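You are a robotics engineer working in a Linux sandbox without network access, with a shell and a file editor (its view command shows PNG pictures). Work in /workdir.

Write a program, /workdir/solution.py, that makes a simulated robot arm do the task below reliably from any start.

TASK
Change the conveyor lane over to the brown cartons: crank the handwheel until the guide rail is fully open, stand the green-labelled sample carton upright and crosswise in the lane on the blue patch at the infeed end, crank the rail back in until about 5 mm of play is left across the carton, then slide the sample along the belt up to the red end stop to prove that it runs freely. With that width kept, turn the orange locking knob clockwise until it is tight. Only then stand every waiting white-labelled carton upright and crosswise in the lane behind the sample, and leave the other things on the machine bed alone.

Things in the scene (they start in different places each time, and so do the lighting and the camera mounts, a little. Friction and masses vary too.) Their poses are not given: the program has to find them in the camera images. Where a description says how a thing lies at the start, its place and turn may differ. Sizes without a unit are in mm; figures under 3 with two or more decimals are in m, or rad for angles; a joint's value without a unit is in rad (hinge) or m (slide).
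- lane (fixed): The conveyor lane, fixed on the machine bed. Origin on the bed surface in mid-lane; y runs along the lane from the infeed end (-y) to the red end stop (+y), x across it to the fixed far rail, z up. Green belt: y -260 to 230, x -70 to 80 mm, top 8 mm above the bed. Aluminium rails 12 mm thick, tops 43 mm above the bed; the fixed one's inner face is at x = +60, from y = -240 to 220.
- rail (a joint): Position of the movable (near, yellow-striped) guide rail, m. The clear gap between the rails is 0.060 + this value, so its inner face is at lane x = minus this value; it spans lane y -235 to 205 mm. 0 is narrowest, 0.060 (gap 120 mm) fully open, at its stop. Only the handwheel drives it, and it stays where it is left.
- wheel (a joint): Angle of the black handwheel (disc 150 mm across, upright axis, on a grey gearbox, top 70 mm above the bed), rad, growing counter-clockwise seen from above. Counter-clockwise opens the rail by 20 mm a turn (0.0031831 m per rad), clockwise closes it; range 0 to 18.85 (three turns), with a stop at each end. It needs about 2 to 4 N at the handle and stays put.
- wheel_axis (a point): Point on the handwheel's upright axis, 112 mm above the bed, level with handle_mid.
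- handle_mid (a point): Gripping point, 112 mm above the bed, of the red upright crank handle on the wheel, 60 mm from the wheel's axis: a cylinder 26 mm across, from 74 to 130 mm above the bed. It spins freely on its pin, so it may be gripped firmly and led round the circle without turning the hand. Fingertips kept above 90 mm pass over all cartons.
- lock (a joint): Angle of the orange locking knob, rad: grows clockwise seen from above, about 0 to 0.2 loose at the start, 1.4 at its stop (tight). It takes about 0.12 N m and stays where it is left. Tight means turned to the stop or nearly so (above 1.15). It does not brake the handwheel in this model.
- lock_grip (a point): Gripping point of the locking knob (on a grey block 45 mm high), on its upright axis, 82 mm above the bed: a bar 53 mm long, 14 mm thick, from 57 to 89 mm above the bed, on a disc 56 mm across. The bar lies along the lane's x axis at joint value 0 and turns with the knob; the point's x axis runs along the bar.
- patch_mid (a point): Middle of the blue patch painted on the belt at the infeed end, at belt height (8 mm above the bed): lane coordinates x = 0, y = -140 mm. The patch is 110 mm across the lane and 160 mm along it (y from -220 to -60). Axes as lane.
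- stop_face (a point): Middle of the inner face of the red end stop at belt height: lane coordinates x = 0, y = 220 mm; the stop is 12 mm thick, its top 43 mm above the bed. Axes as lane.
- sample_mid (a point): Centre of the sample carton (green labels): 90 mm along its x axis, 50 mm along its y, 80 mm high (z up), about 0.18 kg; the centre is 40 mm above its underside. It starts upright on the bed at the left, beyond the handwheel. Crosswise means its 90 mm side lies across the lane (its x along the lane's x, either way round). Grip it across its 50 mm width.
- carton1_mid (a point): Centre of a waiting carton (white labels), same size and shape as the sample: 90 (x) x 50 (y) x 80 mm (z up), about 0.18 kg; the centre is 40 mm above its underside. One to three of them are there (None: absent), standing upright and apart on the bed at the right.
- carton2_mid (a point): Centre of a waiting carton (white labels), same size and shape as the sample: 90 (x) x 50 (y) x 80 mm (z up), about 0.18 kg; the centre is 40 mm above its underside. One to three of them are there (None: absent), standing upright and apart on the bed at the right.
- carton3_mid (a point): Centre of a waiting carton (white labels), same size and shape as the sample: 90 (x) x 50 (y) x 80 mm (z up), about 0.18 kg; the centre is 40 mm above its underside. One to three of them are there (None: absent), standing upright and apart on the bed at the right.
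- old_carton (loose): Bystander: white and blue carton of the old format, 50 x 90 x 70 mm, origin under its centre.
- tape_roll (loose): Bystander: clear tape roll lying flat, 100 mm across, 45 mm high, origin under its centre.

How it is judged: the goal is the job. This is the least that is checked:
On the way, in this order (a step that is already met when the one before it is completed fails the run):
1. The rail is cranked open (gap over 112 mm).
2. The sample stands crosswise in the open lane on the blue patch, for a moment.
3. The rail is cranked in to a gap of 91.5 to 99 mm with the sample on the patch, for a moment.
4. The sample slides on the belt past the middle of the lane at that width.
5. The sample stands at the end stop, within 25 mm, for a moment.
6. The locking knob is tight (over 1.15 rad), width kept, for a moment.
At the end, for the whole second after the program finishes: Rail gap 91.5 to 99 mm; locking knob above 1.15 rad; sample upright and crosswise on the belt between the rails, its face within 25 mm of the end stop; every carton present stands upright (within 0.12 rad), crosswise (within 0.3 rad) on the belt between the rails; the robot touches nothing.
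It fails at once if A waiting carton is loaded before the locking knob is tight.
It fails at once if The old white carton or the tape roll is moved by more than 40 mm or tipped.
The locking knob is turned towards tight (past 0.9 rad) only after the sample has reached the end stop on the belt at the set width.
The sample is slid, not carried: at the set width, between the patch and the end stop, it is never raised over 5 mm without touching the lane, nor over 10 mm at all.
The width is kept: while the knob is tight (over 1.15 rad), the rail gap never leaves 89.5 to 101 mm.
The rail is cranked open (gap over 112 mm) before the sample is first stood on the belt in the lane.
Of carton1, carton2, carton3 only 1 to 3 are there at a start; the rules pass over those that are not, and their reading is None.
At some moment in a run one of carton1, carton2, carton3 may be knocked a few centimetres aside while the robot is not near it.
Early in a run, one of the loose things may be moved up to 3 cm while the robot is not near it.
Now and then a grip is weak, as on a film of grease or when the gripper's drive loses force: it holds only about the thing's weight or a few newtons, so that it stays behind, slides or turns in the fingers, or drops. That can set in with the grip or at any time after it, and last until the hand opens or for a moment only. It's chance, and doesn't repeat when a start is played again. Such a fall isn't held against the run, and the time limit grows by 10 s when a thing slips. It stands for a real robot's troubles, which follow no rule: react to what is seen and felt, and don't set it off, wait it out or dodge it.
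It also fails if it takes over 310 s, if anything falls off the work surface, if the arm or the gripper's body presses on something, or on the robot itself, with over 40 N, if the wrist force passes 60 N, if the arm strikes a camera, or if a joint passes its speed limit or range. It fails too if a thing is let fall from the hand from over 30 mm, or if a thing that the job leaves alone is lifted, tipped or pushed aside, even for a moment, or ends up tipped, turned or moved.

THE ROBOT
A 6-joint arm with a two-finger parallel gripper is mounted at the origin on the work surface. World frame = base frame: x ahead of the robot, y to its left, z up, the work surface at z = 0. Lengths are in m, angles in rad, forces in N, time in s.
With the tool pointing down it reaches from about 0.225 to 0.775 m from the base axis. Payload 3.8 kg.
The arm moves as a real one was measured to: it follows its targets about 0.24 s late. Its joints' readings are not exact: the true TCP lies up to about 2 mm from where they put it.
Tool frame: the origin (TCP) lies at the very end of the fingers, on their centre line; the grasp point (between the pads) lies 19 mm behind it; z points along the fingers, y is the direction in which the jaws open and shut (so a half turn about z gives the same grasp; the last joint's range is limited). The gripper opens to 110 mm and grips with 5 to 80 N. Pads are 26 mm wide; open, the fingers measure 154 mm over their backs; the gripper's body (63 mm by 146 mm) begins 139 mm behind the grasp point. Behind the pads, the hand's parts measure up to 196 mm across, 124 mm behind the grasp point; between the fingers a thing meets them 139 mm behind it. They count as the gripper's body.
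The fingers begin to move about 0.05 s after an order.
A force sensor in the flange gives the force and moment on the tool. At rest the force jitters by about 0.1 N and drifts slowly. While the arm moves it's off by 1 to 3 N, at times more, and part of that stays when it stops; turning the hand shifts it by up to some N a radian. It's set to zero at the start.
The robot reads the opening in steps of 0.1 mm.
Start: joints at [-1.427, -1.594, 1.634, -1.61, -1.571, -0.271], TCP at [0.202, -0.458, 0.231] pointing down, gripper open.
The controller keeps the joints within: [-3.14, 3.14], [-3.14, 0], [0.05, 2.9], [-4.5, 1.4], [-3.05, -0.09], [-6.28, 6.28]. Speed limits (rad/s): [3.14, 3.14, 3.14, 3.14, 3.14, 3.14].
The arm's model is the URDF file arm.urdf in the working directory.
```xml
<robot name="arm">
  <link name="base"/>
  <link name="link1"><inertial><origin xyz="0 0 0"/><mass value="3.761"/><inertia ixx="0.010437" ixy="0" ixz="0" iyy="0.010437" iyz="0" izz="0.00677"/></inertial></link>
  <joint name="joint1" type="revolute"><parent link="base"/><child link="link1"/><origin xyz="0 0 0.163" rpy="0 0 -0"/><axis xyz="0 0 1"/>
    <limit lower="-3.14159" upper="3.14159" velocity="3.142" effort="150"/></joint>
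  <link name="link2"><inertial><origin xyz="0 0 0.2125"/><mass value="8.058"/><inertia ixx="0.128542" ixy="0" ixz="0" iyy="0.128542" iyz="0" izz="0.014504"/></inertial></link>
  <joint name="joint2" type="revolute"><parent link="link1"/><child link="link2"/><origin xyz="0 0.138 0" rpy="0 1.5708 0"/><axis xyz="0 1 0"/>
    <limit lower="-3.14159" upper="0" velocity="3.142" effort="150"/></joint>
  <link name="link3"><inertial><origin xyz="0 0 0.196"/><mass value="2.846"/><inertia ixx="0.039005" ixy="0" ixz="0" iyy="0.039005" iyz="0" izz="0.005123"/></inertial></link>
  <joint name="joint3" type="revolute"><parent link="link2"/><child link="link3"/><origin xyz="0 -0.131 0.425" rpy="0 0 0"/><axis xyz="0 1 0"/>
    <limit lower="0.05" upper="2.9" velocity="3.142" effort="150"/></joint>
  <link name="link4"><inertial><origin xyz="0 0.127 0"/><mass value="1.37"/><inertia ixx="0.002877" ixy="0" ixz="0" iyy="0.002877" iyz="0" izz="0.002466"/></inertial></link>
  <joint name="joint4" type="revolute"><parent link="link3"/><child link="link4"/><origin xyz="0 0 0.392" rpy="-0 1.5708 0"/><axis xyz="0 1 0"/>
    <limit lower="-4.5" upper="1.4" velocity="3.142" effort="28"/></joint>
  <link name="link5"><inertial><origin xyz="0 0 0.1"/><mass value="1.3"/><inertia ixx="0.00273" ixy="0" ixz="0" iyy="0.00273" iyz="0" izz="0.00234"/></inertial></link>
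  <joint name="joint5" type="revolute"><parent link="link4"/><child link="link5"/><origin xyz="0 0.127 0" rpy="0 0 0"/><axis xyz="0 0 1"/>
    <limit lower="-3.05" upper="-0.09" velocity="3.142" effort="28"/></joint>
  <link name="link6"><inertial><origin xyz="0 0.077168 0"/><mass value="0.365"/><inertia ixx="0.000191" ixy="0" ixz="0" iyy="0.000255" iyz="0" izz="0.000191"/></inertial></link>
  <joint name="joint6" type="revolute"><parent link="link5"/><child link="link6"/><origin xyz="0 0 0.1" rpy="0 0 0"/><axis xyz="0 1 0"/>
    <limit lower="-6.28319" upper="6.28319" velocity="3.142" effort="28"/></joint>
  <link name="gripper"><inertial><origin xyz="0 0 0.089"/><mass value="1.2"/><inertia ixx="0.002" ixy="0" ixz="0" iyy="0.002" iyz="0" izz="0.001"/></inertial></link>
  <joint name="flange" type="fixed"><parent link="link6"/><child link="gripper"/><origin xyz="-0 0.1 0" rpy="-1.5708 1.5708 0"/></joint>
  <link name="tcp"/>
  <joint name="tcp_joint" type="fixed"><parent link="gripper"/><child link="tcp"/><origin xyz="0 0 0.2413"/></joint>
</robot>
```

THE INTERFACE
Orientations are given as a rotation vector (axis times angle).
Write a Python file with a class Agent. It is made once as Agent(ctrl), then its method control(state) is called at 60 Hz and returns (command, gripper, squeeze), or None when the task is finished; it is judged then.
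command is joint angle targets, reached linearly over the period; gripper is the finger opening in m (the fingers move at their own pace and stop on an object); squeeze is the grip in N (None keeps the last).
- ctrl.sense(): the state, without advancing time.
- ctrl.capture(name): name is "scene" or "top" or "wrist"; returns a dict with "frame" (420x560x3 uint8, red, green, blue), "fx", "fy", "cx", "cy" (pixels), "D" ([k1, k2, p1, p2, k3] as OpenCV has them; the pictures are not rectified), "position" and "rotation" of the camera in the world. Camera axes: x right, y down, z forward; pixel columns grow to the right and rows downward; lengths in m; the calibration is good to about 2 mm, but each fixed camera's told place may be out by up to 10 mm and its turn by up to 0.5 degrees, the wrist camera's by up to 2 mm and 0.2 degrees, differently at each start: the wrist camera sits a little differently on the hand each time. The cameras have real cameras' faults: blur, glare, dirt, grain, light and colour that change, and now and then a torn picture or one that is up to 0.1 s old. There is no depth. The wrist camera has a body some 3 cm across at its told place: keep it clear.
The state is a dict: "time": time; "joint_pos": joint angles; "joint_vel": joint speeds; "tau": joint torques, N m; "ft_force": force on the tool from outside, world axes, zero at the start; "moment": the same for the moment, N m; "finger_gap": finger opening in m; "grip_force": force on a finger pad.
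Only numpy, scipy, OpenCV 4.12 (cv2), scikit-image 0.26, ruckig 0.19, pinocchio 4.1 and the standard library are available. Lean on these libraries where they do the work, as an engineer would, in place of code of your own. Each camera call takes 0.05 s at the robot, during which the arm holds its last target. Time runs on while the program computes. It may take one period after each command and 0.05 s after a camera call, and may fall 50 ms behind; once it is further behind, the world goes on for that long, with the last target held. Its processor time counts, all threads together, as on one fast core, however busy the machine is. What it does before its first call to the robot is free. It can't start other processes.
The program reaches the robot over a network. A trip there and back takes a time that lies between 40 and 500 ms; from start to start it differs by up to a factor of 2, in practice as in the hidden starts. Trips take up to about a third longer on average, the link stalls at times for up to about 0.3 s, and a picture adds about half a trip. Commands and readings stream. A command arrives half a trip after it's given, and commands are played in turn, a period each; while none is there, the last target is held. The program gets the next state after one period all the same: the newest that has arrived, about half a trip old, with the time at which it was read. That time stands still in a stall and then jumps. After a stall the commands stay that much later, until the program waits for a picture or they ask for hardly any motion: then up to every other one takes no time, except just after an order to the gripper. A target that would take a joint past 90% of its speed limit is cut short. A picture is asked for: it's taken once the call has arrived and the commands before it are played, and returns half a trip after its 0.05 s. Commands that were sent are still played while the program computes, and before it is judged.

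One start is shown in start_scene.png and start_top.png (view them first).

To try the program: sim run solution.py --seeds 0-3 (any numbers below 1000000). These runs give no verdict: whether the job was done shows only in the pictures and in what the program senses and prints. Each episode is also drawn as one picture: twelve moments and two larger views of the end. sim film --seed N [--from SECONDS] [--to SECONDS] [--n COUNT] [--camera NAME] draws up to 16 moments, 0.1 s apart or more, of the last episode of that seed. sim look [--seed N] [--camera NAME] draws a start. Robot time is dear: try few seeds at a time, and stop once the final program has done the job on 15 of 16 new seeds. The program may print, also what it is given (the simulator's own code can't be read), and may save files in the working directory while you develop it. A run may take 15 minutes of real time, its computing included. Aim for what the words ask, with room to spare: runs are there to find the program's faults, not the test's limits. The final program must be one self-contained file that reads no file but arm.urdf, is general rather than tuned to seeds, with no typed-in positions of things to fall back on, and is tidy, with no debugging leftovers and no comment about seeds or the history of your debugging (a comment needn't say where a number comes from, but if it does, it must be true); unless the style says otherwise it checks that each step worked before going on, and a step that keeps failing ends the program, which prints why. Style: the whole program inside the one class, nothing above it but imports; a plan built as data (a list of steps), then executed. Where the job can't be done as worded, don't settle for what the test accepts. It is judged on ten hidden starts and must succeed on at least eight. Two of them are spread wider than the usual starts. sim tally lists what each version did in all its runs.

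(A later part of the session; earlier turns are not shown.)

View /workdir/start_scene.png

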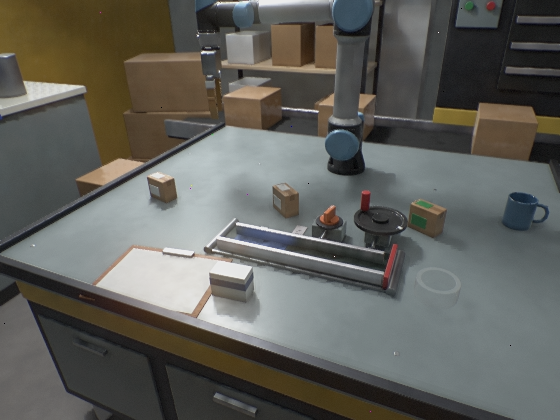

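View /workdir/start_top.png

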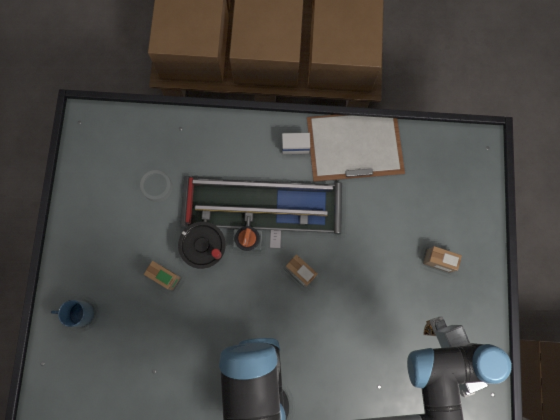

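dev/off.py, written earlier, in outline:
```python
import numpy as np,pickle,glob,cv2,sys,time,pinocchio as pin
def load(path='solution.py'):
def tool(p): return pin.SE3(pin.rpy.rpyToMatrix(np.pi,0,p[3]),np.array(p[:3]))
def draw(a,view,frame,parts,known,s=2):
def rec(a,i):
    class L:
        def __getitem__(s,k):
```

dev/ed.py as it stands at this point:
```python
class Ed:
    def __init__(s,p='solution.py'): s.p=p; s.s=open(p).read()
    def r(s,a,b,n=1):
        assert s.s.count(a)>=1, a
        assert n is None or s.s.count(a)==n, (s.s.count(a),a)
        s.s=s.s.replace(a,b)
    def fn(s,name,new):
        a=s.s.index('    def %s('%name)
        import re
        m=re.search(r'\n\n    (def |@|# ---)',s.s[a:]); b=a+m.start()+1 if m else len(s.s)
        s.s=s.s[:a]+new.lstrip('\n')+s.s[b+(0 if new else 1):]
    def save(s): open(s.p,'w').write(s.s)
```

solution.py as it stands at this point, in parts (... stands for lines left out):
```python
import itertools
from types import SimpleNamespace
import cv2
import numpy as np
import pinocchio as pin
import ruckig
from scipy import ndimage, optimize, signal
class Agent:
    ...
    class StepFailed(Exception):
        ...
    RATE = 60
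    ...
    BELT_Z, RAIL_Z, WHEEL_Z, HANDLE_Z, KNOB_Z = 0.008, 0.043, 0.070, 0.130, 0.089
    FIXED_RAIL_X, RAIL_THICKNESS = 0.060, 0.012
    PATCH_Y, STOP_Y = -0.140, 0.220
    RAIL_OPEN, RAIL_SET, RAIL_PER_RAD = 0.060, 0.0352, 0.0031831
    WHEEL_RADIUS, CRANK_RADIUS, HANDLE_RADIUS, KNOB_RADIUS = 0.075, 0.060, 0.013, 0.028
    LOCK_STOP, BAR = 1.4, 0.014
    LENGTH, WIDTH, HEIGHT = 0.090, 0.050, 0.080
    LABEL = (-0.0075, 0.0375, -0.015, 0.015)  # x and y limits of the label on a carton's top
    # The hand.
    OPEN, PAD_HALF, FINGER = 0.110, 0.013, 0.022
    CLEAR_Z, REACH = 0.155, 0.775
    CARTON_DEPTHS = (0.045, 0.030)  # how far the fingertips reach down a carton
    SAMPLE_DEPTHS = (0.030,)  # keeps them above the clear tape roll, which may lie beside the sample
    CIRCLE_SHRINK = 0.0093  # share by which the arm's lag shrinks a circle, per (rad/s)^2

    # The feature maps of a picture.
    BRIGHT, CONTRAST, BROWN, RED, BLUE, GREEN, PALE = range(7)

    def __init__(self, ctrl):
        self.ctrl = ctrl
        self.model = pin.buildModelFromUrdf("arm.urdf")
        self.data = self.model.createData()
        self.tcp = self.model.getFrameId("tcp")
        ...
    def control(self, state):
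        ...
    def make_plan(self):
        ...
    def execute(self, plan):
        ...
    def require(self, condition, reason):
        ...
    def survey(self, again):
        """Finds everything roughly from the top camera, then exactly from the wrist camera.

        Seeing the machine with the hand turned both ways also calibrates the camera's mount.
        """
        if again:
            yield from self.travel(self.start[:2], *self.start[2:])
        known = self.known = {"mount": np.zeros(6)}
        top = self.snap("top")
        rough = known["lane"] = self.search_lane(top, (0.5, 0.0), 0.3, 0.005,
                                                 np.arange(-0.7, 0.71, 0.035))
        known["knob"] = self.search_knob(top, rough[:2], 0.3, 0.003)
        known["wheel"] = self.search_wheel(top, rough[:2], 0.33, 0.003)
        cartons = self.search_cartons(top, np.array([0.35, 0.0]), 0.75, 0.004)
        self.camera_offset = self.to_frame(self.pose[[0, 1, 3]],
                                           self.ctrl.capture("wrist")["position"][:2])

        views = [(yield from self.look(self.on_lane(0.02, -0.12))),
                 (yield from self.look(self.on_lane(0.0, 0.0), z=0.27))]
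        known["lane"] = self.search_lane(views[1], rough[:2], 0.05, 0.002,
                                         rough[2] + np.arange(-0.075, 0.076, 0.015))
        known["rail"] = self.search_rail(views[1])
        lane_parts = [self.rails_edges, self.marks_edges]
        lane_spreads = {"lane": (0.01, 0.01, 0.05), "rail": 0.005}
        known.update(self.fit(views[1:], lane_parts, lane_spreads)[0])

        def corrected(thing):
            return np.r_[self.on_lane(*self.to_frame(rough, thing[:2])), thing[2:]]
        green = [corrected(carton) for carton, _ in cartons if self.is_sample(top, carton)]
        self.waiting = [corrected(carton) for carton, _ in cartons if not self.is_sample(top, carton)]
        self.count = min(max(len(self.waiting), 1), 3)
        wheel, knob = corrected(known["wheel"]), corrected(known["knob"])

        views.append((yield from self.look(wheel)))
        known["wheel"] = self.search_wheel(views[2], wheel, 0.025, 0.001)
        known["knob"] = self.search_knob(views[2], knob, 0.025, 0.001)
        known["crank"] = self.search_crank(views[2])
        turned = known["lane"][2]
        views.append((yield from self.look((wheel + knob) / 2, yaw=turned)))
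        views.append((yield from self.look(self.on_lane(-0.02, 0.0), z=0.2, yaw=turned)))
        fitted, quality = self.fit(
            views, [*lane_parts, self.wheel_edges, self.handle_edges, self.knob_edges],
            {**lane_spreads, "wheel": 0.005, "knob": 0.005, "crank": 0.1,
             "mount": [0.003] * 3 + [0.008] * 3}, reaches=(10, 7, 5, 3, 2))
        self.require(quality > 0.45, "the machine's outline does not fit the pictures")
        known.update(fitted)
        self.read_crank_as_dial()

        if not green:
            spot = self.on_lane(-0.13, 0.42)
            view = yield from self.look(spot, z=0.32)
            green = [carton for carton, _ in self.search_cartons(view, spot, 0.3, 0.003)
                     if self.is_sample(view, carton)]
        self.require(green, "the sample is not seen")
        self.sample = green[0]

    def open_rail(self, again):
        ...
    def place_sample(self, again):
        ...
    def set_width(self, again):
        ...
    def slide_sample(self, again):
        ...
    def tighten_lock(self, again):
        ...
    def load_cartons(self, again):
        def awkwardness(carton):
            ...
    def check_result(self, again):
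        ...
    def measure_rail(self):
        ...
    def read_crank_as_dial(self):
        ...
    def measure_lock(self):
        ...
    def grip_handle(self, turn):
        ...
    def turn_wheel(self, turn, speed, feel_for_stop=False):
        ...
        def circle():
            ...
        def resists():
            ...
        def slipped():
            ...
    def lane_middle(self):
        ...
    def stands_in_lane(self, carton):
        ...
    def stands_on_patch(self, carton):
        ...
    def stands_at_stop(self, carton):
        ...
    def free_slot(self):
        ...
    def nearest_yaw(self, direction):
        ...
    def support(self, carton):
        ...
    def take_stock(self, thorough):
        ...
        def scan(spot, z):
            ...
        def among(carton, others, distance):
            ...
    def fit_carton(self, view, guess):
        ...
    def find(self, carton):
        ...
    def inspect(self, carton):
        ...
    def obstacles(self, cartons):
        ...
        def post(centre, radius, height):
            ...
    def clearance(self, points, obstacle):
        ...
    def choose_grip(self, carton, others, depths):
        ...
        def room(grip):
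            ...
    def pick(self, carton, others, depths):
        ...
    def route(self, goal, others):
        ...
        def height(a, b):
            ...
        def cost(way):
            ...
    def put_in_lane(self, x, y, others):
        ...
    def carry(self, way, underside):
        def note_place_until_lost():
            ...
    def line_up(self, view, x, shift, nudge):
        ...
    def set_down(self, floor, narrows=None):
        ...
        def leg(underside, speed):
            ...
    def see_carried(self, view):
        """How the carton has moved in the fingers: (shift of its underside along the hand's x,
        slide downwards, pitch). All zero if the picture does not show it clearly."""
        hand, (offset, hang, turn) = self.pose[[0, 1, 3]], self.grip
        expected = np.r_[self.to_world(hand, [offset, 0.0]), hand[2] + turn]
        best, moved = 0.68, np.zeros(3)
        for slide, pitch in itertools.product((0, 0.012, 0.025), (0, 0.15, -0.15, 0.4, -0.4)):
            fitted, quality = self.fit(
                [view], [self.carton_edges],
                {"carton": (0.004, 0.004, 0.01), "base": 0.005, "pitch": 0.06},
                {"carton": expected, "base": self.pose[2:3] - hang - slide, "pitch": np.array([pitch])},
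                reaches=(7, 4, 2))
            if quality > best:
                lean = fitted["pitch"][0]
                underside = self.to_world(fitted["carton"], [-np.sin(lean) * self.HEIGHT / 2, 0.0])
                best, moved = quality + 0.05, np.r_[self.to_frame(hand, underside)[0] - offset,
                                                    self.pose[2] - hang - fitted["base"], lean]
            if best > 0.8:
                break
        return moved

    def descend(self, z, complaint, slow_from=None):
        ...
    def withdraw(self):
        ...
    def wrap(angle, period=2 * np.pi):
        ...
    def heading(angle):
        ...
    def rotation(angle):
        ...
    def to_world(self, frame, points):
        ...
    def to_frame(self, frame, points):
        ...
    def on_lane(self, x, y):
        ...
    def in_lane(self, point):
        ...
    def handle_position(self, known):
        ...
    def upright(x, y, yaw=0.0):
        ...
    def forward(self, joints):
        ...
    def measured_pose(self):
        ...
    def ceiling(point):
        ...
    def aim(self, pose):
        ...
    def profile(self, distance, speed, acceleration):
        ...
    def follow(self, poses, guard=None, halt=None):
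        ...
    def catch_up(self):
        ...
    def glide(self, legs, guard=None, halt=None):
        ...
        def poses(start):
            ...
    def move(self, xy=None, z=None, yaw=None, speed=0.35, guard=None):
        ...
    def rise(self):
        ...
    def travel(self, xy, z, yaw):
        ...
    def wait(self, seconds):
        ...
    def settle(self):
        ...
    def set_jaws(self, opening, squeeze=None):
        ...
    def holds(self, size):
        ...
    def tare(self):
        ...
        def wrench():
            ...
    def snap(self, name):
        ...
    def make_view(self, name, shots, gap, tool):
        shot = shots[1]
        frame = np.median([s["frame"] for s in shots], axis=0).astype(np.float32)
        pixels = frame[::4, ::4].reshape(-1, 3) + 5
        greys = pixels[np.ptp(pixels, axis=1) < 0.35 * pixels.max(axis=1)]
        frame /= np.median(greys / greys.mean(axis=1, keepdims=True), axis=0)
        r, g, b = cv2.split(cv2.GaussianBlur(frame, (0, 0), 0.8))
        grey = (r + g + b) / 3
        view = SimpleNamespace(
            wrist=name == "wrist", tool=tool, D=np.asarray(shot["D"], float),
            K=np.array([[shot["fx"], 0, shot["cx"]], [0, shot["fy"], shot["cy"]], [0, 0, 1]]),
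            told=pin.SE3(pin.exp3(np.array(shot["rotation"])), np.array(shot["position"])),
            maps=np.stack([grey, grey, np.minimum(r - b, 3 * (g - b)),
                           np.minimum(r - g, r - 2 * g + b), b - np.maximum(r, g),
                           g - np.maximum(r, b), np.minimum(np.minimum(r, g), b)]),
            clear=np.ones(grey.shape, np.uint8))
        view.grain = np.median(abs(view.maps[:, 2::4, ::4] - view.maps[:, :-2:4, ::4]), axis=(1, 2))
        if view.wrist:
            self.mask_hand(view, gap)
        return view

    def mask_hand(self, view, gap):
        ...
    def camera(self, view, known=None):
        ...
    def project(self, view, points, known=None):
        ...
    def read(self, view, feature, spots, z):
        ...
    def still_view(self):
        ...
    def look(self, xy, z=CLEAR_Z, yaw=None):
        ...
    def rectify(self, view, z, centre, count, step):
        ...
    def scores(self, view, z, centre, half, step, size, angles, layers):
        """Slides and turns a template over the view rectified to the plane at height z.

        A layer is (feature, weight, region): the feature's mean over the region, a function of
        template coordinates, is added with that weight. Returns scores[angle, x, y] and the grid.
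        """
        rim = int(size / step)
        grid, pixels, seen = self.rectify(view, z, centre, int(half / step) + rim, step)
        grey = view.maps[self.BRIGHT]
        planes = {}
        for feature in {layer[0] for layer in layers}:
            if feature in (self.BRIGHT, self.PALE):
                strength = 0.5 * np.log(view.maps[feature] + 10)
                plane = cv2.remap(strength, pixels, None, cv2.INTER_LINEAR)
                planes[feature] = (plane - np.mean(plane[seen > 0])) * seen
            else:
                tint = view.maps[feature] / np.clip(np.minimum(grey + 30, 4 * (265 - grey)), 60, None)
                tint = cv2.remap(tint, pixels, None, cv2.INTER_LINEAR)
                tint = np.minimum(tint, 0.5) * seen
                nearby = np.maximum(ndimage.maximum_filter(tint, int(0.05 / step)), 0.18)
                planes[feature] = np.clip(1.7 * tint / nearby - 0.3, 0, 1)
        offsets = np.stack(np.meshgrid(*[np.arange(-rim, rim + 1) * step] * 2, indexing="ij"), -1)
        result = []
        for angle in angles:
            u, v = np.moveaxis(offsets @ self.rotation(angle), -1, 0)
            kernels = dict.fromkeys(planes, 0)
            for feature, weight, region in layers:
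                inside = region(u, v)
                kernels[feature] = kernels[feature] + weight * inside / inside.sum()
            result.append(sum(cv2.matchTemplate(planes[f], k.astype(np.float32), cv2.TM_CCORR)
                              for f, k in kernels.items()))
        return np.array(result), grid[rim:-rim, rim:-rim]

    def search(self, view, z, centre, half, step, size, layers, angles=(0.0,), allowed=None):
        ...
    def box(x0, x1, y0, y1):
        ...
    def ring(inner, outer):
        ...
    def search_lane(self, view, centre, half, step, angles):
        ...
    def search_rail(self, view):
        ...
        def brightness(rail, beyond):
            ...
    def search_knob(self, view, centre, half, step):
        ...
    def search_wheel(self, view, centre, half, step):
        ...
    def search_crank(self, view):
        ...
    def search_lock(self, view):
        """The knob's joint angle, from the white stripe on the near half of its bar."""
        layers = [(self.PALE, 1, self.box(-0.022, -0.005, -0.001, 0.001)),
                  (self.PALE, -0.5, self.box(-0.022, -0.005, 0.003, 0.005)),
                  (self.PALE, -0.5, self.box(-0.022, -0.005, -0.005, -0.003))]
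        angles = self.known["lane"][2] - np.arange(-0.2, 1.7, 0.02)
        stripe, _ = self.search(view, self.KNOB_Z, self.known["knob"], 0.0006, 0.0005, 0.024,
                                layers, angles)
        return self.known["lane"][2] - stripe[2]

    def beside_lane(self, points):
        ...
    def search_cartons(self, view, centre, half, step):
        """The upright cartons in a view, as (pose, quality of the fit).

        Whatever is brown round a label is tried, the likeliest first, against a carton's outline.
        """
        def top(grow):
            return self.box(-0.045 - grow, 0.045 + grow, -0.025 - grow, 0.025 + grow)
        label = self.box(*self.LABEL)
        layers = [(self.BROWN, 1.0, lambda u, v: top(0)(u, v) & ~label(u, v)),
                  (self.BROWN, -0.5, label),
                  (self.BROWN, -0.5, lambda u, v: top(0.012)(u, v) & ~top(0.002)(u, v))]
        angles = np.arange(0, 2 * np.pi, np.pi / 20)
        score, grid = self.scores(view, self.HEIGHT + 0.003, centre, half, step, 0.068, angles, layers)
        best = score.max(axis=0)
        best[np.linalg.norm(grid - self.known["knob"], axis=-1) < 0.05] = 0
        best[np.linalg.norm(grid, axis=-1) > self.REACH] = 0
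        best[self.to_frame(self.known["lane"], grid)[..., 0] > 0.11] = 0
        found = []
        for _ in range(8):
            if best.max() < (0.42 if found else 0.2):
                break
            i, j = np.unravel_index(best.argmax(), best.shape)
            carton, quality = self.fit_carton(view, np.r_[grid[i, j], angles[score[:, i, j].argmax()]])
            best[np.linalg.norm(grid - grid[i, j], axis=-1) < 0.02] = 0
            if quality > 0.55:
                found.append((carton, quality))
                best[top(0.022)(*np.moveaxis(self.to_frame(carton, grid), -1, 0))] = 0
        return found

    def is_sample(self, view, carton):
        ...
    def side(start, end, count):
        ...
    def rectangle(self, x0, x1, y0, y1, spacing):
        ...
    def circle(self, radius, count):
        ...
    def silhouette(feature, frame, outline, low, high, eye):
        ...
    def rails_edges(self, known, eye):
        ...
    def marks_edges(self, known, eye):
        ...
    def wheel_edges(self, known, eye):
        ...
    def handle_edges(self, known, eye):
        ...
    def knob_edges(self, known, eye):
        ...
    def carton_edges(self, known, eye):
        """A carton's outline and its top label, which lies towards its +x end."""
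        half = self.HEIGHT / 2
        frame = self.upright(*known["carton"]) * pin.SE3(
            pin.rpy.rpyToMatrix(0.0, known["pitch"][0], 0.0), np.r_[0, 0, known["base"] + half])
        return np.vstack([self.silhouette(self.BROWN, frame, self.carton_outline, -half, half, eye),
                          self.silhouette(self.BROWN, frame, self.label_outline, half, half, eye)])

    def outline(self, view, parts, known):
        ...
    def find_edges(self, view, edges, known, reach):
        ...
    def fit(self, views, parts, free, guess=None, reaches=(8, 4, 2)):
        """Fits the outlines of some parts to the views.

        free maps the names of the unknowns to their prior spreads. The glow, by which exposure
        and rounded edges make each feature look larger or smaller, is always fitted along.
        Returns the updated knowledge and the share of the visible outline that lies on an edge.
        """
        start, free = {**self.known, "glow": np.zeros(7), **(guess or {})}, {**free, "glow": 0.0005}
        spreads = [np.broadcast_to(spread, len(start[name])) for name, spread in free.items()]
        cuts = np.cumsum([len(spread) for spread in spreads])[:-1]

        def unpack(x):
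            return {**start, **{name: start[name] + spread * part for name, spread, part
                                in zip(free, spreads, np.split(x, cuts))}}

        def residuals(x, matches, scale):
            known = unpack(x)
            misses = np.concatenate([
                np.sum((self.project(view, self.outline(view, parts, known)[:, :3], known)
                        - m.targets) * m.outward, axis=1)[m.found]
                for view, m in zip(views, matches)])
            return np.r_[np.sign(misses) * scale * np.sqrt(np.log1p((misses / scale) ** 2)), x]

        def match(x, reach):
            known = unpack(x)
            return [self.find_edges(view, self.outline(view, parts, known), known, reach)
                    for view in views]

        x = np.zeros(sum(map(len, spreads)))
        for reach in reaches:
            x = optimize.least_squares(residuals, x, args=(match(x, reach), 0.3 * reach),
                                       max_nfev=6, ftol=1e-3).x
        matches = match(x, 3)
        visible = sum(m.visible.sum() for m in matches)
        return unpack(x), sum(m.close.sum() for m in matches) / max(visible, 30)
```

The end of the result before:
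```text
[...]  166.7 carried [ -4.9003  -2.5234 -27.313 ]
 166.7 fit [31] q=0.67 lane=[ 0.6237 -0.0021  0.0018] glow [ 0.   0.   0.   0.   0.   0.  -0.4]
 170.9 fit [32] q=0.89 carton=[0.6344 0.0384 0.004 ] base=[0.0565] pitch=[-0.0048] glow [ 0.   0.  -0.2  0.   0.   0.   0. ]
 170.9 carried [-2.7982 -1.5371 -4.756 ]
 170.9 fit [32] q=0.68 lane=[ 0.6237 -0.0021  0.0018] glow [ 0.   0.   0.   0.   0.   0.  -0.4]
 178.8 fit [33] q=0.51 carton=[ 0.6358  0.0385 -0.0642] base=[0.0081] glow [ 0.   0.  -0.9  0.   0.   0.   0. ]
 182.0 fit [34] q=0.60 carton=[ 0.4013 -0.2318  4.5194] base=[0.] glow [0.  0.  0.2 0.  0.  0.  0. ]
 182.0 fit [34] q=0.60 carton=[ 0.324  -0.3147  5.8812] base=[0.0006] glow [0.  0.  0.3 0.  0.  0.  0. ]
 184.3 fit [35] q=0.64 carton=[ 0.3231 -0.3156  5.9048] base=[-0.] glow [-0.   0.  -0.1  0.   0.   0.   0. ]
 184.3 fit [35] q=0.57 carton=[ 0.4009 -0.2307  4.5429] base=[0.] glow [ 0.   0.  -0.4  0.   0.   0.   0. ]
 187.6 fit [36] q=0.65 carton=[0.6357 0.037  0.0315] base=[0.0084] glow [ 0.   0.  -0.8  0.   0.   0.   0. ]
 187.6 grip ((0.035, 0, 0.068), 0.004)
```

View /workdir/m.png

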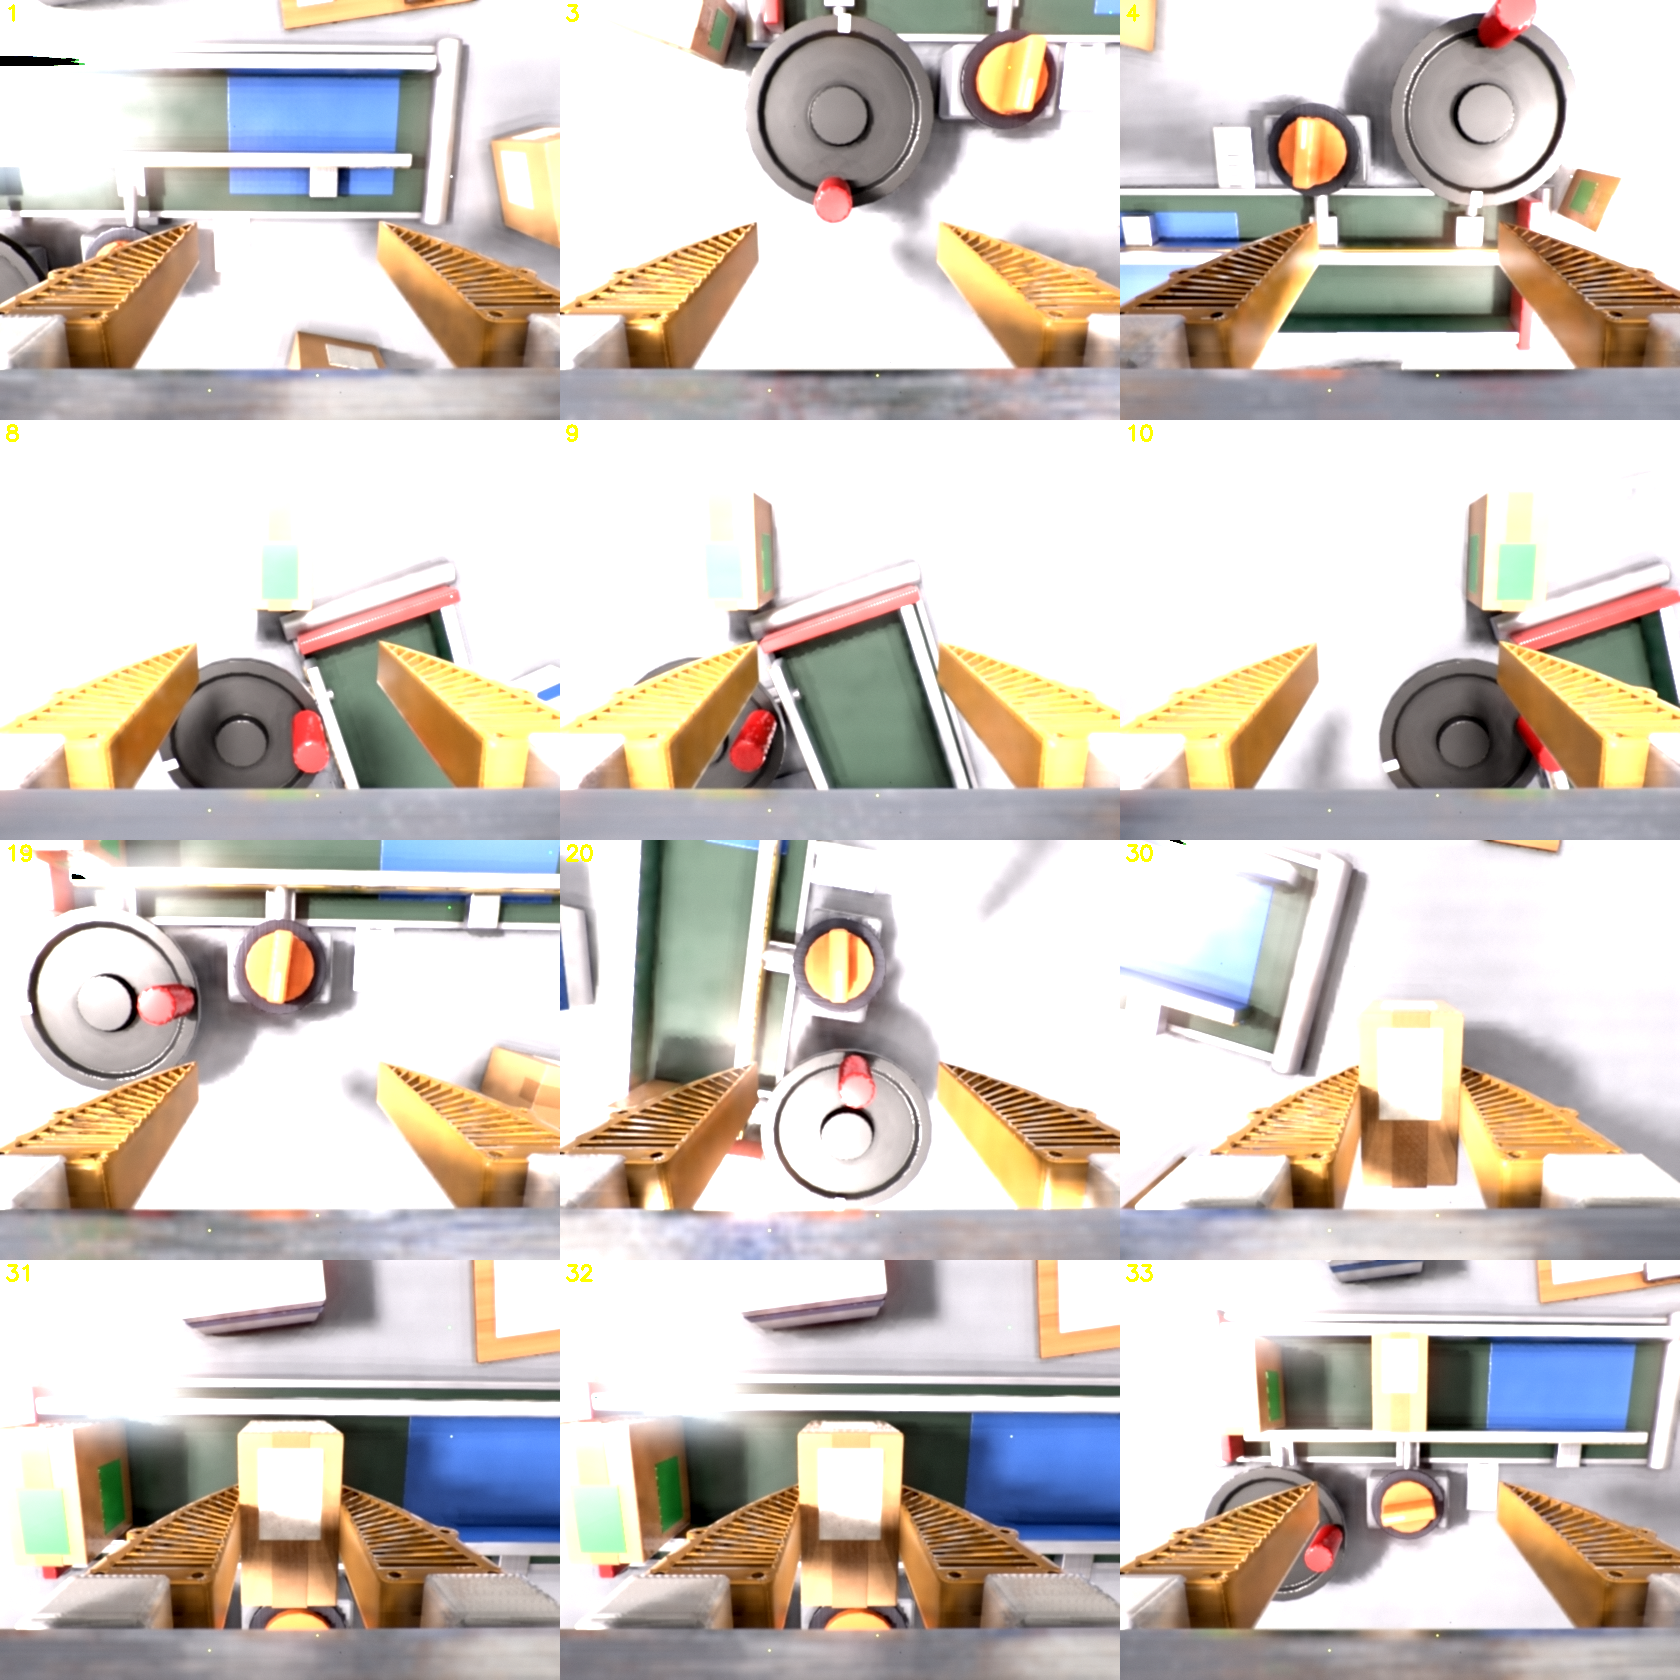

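```bash
cd /workdir; cat > dev/t9.py <<'E'
from off import *
a=load(); v,V=rec(a,sys.argv[1]); ims=[]
f0=a.fit; R=[]
def f(*x,**k):
    r=f0(*x,**k); R.append(r); return r
a.fit=f
for i in map(int,sys.argv[2:]):
    a.known=dict(v[i]['known']); view=V[i]; R.clear()
    if v[i]['gap']<.06:
        a.pose=v[i]['pose']; a.grip=v[i]['hang'].copy(); print(i,a.see_carried(view)*1e3,end=' ')
    else: a.search_cartons(view,view.told.translation[:2],.05,.002)
    k,q=max(R,key=lambda r:r[1]); print(i,k['carton'],q,k['glow'][2]*1e3)
    c=a.project(view,np.r_[k['carton'][:2],k['base']+.08][None])[0]; x,y=int(c[0]*3),int(c[1]*3)
    fr=v[i]['shot']['frame']; im=draw(a,view,fr,[a.carton_edges],k,3); im=cv2.copyMakeBorder(im,400,400,400,400,0)
    b=cv2.resize(np.clip(view.maps[2]*1.5+60,0,255).astype(np.uint8),None,fx=3,fy=3); b=cv2.copyMakeBorder(cv2.merge([b]*3),400,400,400,400,0)
    ims.append(np.vstack([m[y+90:y+710,x+230:x+570] for m in (im,b)]))
cv2.imwrite('m.png',grid(ims,6))
E
python dev/t9.py 8fd166 25 29 30 31 32 35
```

View /workdir/m.png

```text
25 [ 0.5872 -0.3555  0.2867] 0.7448979591836735 -0.29189382850753204
29 [ 0.5876 -0.3568  0.2923] 0.7551020408163265 -0.29956155083205627
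30 [ -3.3553   0.4434 -16.4344] 30 [ 0.5903 -0.3563  0.2901] 0.8035714285714286 -0.5811325833648674
31 [ -4.9003  -2.5234 -27.313 ] 31 [0.6386 0.0384 0.0046] 0.8928571428571429 -0.1786259105260556
32 [-2.7982 -1.5371 -4.756 ] 32 [0.6344 0.0384 0.004 ] 0.8928571428571429 -0.21958378412177723
35 [ 0.3231 -0.3156  5.9048] 0.6428571428571429 -0.10568858869723091
```

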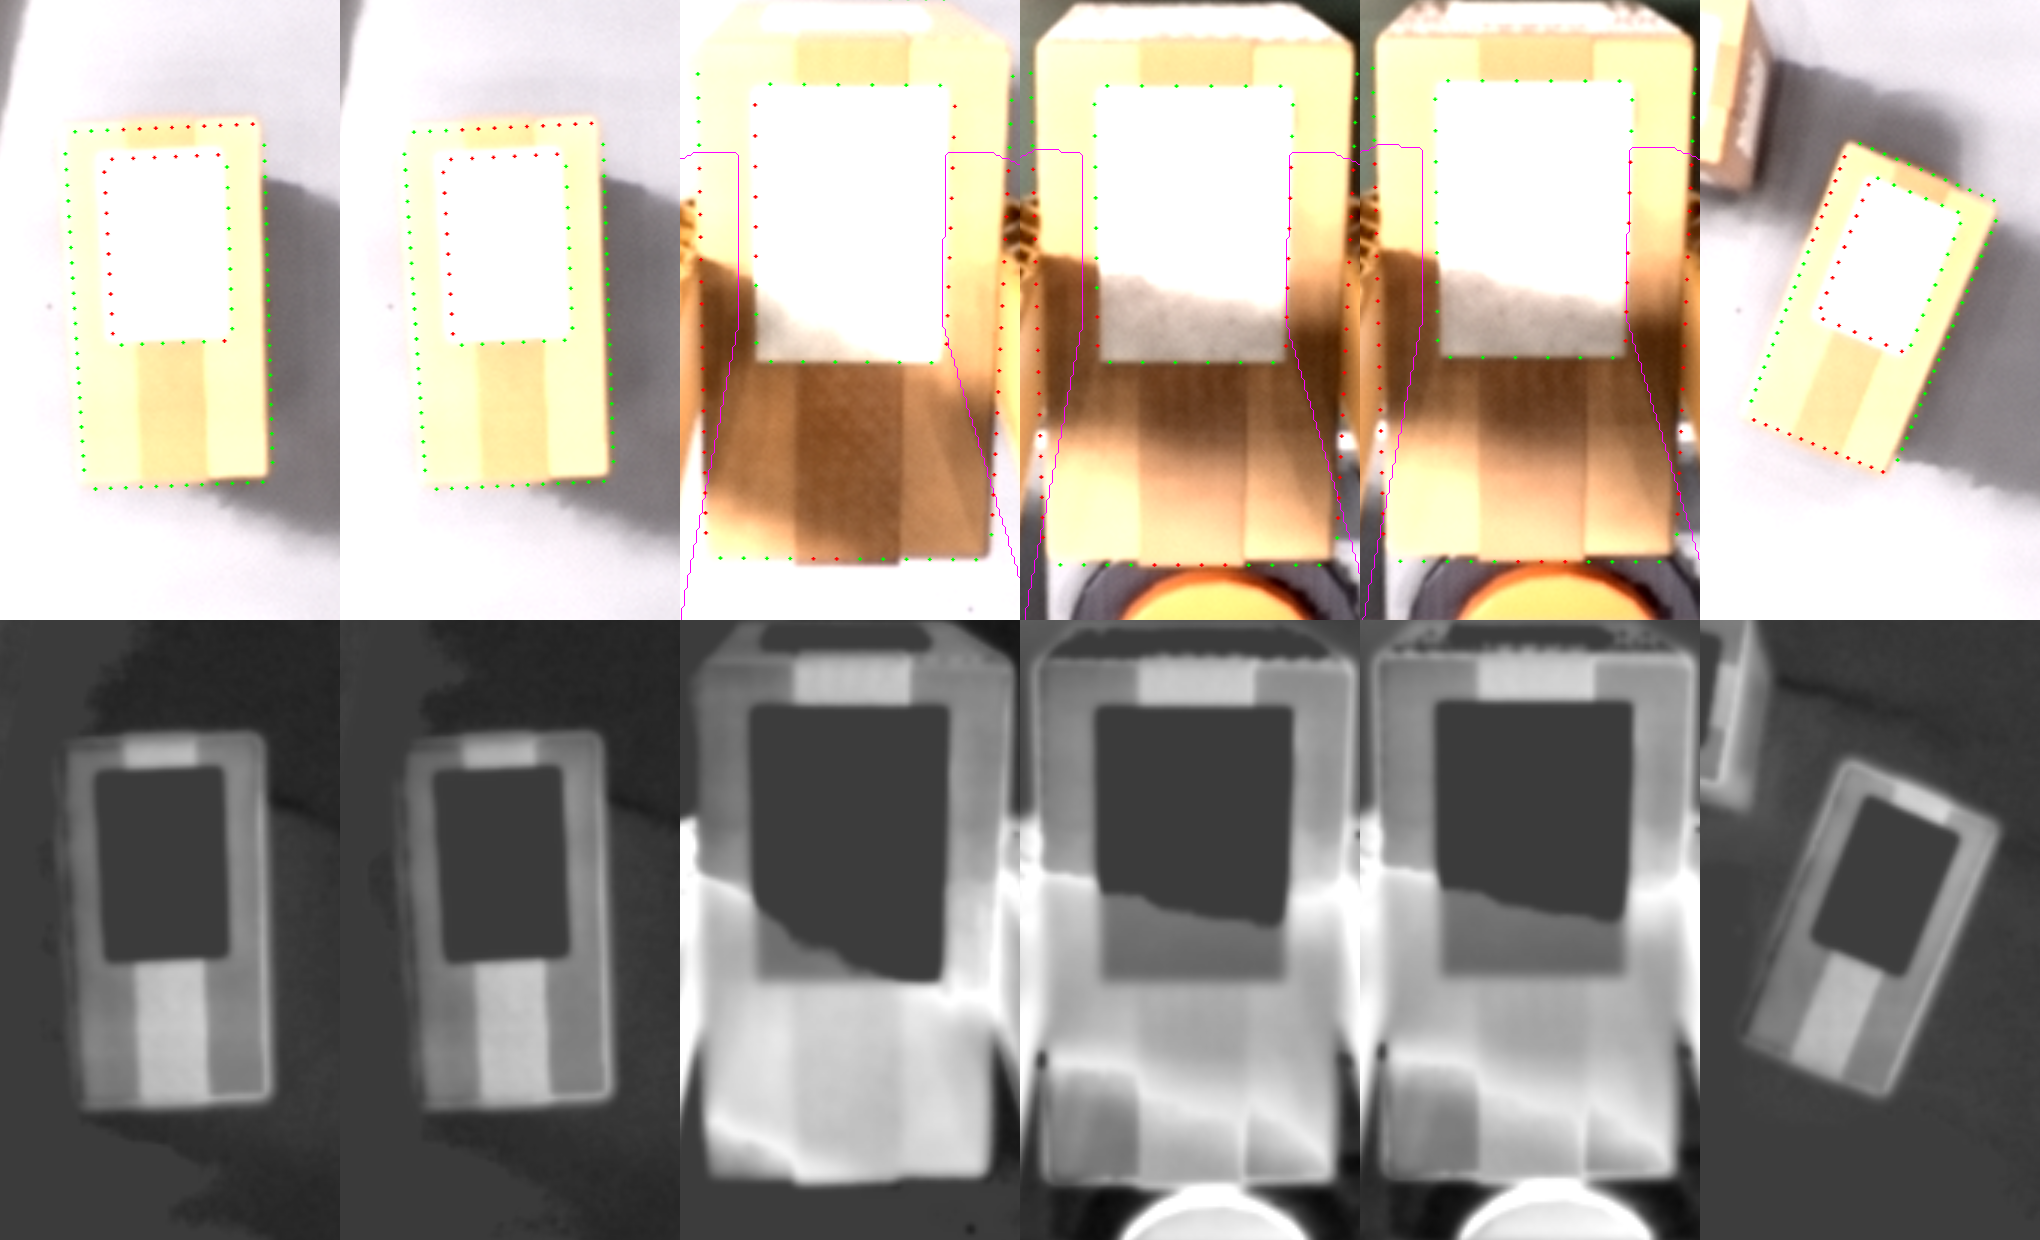

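```bash
cd /workdir; cat > dev/e11.py <<'E'
from ed import *
e=Ed()
e.r('''    # The feature maps of a picture.
    BRIGHT, CONTRAST, BROWN, RED, BLUE, GREEN, PALE = range(7)''','''    # The feature maps of a picture. CONTRAST is brightness with edges of either sign; MARGIN is
    # the brown round a label, which overexposure shifts differently from a carton's outline.
    FEATURES = BRIGHT, CONTRAST, BROWN, MARGIN, RED, BLUE, GREEN, PALE = range(8)''')
e.r('''        grey = (r + g + b) / 3
''','''        grey, brown = (r + g + b) / 3, np.minimum(r - b, 3 * (g - b))
''')
e.r("[grey, grey, np.minimum(r - b, 3 * (g - b)),","[grey, grey, brown, brown,")
e.r("self.silhouette(self.BROWN, frame, self.label_outline","self.silhouette(self.MARGIN, frame, self.label_outline")
e.r('''        start, free = {**self.known, "glow": np.zeros(7), **(guess or {})}, {**free, "glow": 0.0005}
''','''        start = {**self.known, "glow": np.zeros(len(self.FEATURES)), **(guess or {})}
        free = {**free, "glow": 0.0005}
''')
e.r('''                underside = self.to_world(fitted["carton"], [-np.sin(lean) * self.HEIGHT / 2, 0.0])
''','''                sure_lean = lean - np.clip(lean, -0.02, 0.02)
                underside = self.to_world(fitted["carton"], [self.HEIGHT * (lean / 2 - sure_lean), 0])
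''')
e.r('''        """The knob's joint angle, from the white stripe on the near half of its bar."""
''','''        """The knob's joint angle, from the white stripe on its bar, or the bar's shine in glare."""
''')
e.r('''-0.005, -0.003))]
''','''-0.005, -0.003)),
                  (self.PALE, 0.6, self.box(-0.022, 0.022, -0.005, 0.005)),
                  (self.PALE, -0.3, self.box(-0.022, 0.022, 0.007, 0.011)),
                  (self.PALE, -0.3, self.box(-0.022, 0.022, -0.011, -0.007))]
''')
e.r("0.0006, 0.0005, 0.024,","0.0011, 0.0005, 0.025,")
e.r('''        best[np.linalg.norm(grid - self.known["knob"], axis=-1) < 0.05] = 0
''','')
e.r('''        known["knob"] = self.search_knob(top, rough[:2], 0.3, 0.003)
        known["wheel"] = self.search_wheel(top, rough[:2], 0.33, 0.003)
''','')
e.r('''        wheel, knob = corrected(known["wheel"]), corrected(known["knob"])

''','''
        beside = self.on_lane(-0.14, 0.06)
        view = yield from self.look(beside, z=0.27)
        wheel = self.search_wheel(view, beside, 0.25, 0.002)
        knob = self.search_knob(view, beside, 0.25, 0.002)
''')
e.r("wheel, 0.025, 0.001)","wheel, 0.015, 0.001)"); e.r("knob, 0.025, 0.001)","knob, 0.015, 0.001)")
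e.r('''        def corrected(thing):
            return np.r_[self.on_lane(*self.to_frame(rough, thing[:2])), thing[2:]]
''','''        def corrected(carton):
            return np.r_[self.on_lane(*self.to_frame(rough, carton[:2])), carton[2]]
''')
e.r("(plane - np.mean(plane[seen > 0])) * seen","(plane - np.sum(plane * seen) / max(seen.sum(), 1)) * seen")
e.save()
E
python dev/e11.py; sed -i 's/k\[.glow.\]\[2\]/k["glow"][2:4]/' dev/t9.py; python dev/t9.py 8fd166 25 29 30 31 32 35; cat > dev/t10.py <<'E'
from off import *
for r in ('8fd166','13ed3c','720ef0','2aa2e6','0848da','702b10'):
    a=load(); v,V=rec(a,r); e=pickle.load(open(f'data/r_{r}.pkl','rb'))[2]; out=[]
    for i,x in enumerate(v):
        if x['gap']<.06:
            a.known=dict(x['known']); a.pose=x['pose']; a.grip=x['hang'].copy(); out.append(str((a.see_carried(V[i])*1e3).round(1)))
    print(r,*out)
    for t,_,m in e:
        if m.startswith('lock'):
            i=int(m.split()[1]); a.known=dict(v[i]['known']); print('   ',m[:14],'->',round(a.search_lock(V[i]),2))
for f in sorted(glob.glob('data/p1*')):
    a=load(); sh,log=pickle.load(open(f,'rb')); top=a.make_view('top',[sh[0]]*3,0,None); a.known['lane']=a.search_lane(top,(.5,0),.3,.005,np.arange(-.7,.71,.035))
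    for i in (6,8,10):
        w=a.make_view('wrist',[sh[i]]*3,.11,tool(sh[i]['pose'])); b=a.on_lane(-.14,.06)
        try: print(a.in_lane(a.search_wheel(w,b,.25,.002)).round(3),a.in_lane(a.search_knob(w,b,.25,.002)).round(3),end=' | ')
        except Exception as e: print(e,end=' | ')
    print()
E
python dev/t10.py
```

```text
25 [ 0.5881 -0.3536  0.2847] 0.8775510204081632 [ 1.1322 -1.024 ]
29 [ 0.5875 -0.3569  0.2908] 0.7551020408163265 [-0.4453  0.2806]
30 [ -1.8445   1.2107 -14.6683] 30 [ 0.59   -0.3564  0.2889] 0.8035714285714286 [-0.3158 -0.648 ]
31 [ -3.2424  -2.3716 -27.1674] 31 [0.6386 0.0384 0.0044] 0.8928571428571429 [-0.1393 -0.1989]
32 [-2.0329 -0.1388 -2.9134] 32 [0.6339 0.0383 0.0048] 0.875 [ 0.1464 -0.3968]
35 [ 0.3227 -0.3136  5.8924] 0.9183673469387755 [ 1.3386 -0.9914]
8fd166 [-0.6  0.5  5. ] [0.5 3.9 1.4] [ -1.8   1.2 -14.7] [ -3.2  -2.4 -27.2] [-2.  -0.1 -2.9] [-2.4 -2.5 10.7] [-1.2 -0.3 -1.5] [-1.9  0.1  9.1] [-1.6  0.7  3.7]
Traceback (most recent call last):
  File "/workdir/dev/t10.py", line 10, in <module>
    i=int(m.split()[1]); a.known=dict(v[i]['known']); print('   ',m[:14],'->',round(a.search_lock(V[i]),2))
                                                                                    ~~~~~~~~~~~~~^^^^^^
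  File "solution.py", line 971, in search_lock
    stripe, _ = self.search(view, self.KNOB_Z, self.known["knob"], 0.0011, 0.0005, 0.025,
                ~~~~~~~~~~~^^^^^^^^^^^^^^^^^^^^^^^^^^^^^^^^^^^^^^^^^^^^^^^^^^^^^^^^^^^^^^
  File "solution.py", line 894, in search
    score, grid = self.scores(view, z, centre, half, step, size, angles, layers)
                  ~~~~~~~~~~~^^^^^^^^^^^^^^^^^^^^^^^^^^^^^^^^^^^^^^^^^^^^^^^^^^^
  File "solution.py", line 888, in scores
    result.append(sum(cv2.matchTemplate(planes[f], k.astype(np.float32), cv2.TM_CCORR)
                  ~~~^^^^^^^^^^^^^^^^^^^^^^^^^^^^^^^^^^^^^^^^^^^^^^^^^^^^^^^^^^^^^^^^^
  File "solution.py", line 888, in <genexpr>
    result.append(sum(cv2.matchTemplate(planes[f], k.astype(np.float32), cv2.TM_CCORR)
                      ~~~~~~~~~~~~~~~~~^^^^^^^^^^^^^^^^^^^^^^^^^^^^^^^^^^^^^^^^^^^^^^^
cv2.error: OpenCV(4.12.0) /io/opencv/modules/imgproc/src/templmatch.cpp:1168: error: (-215:Assertion failed) (depth == CV_8U || depth == CV_32F) && type == _templ.type() && _img.dims() <= 2 in function 'matchTemplate'
```

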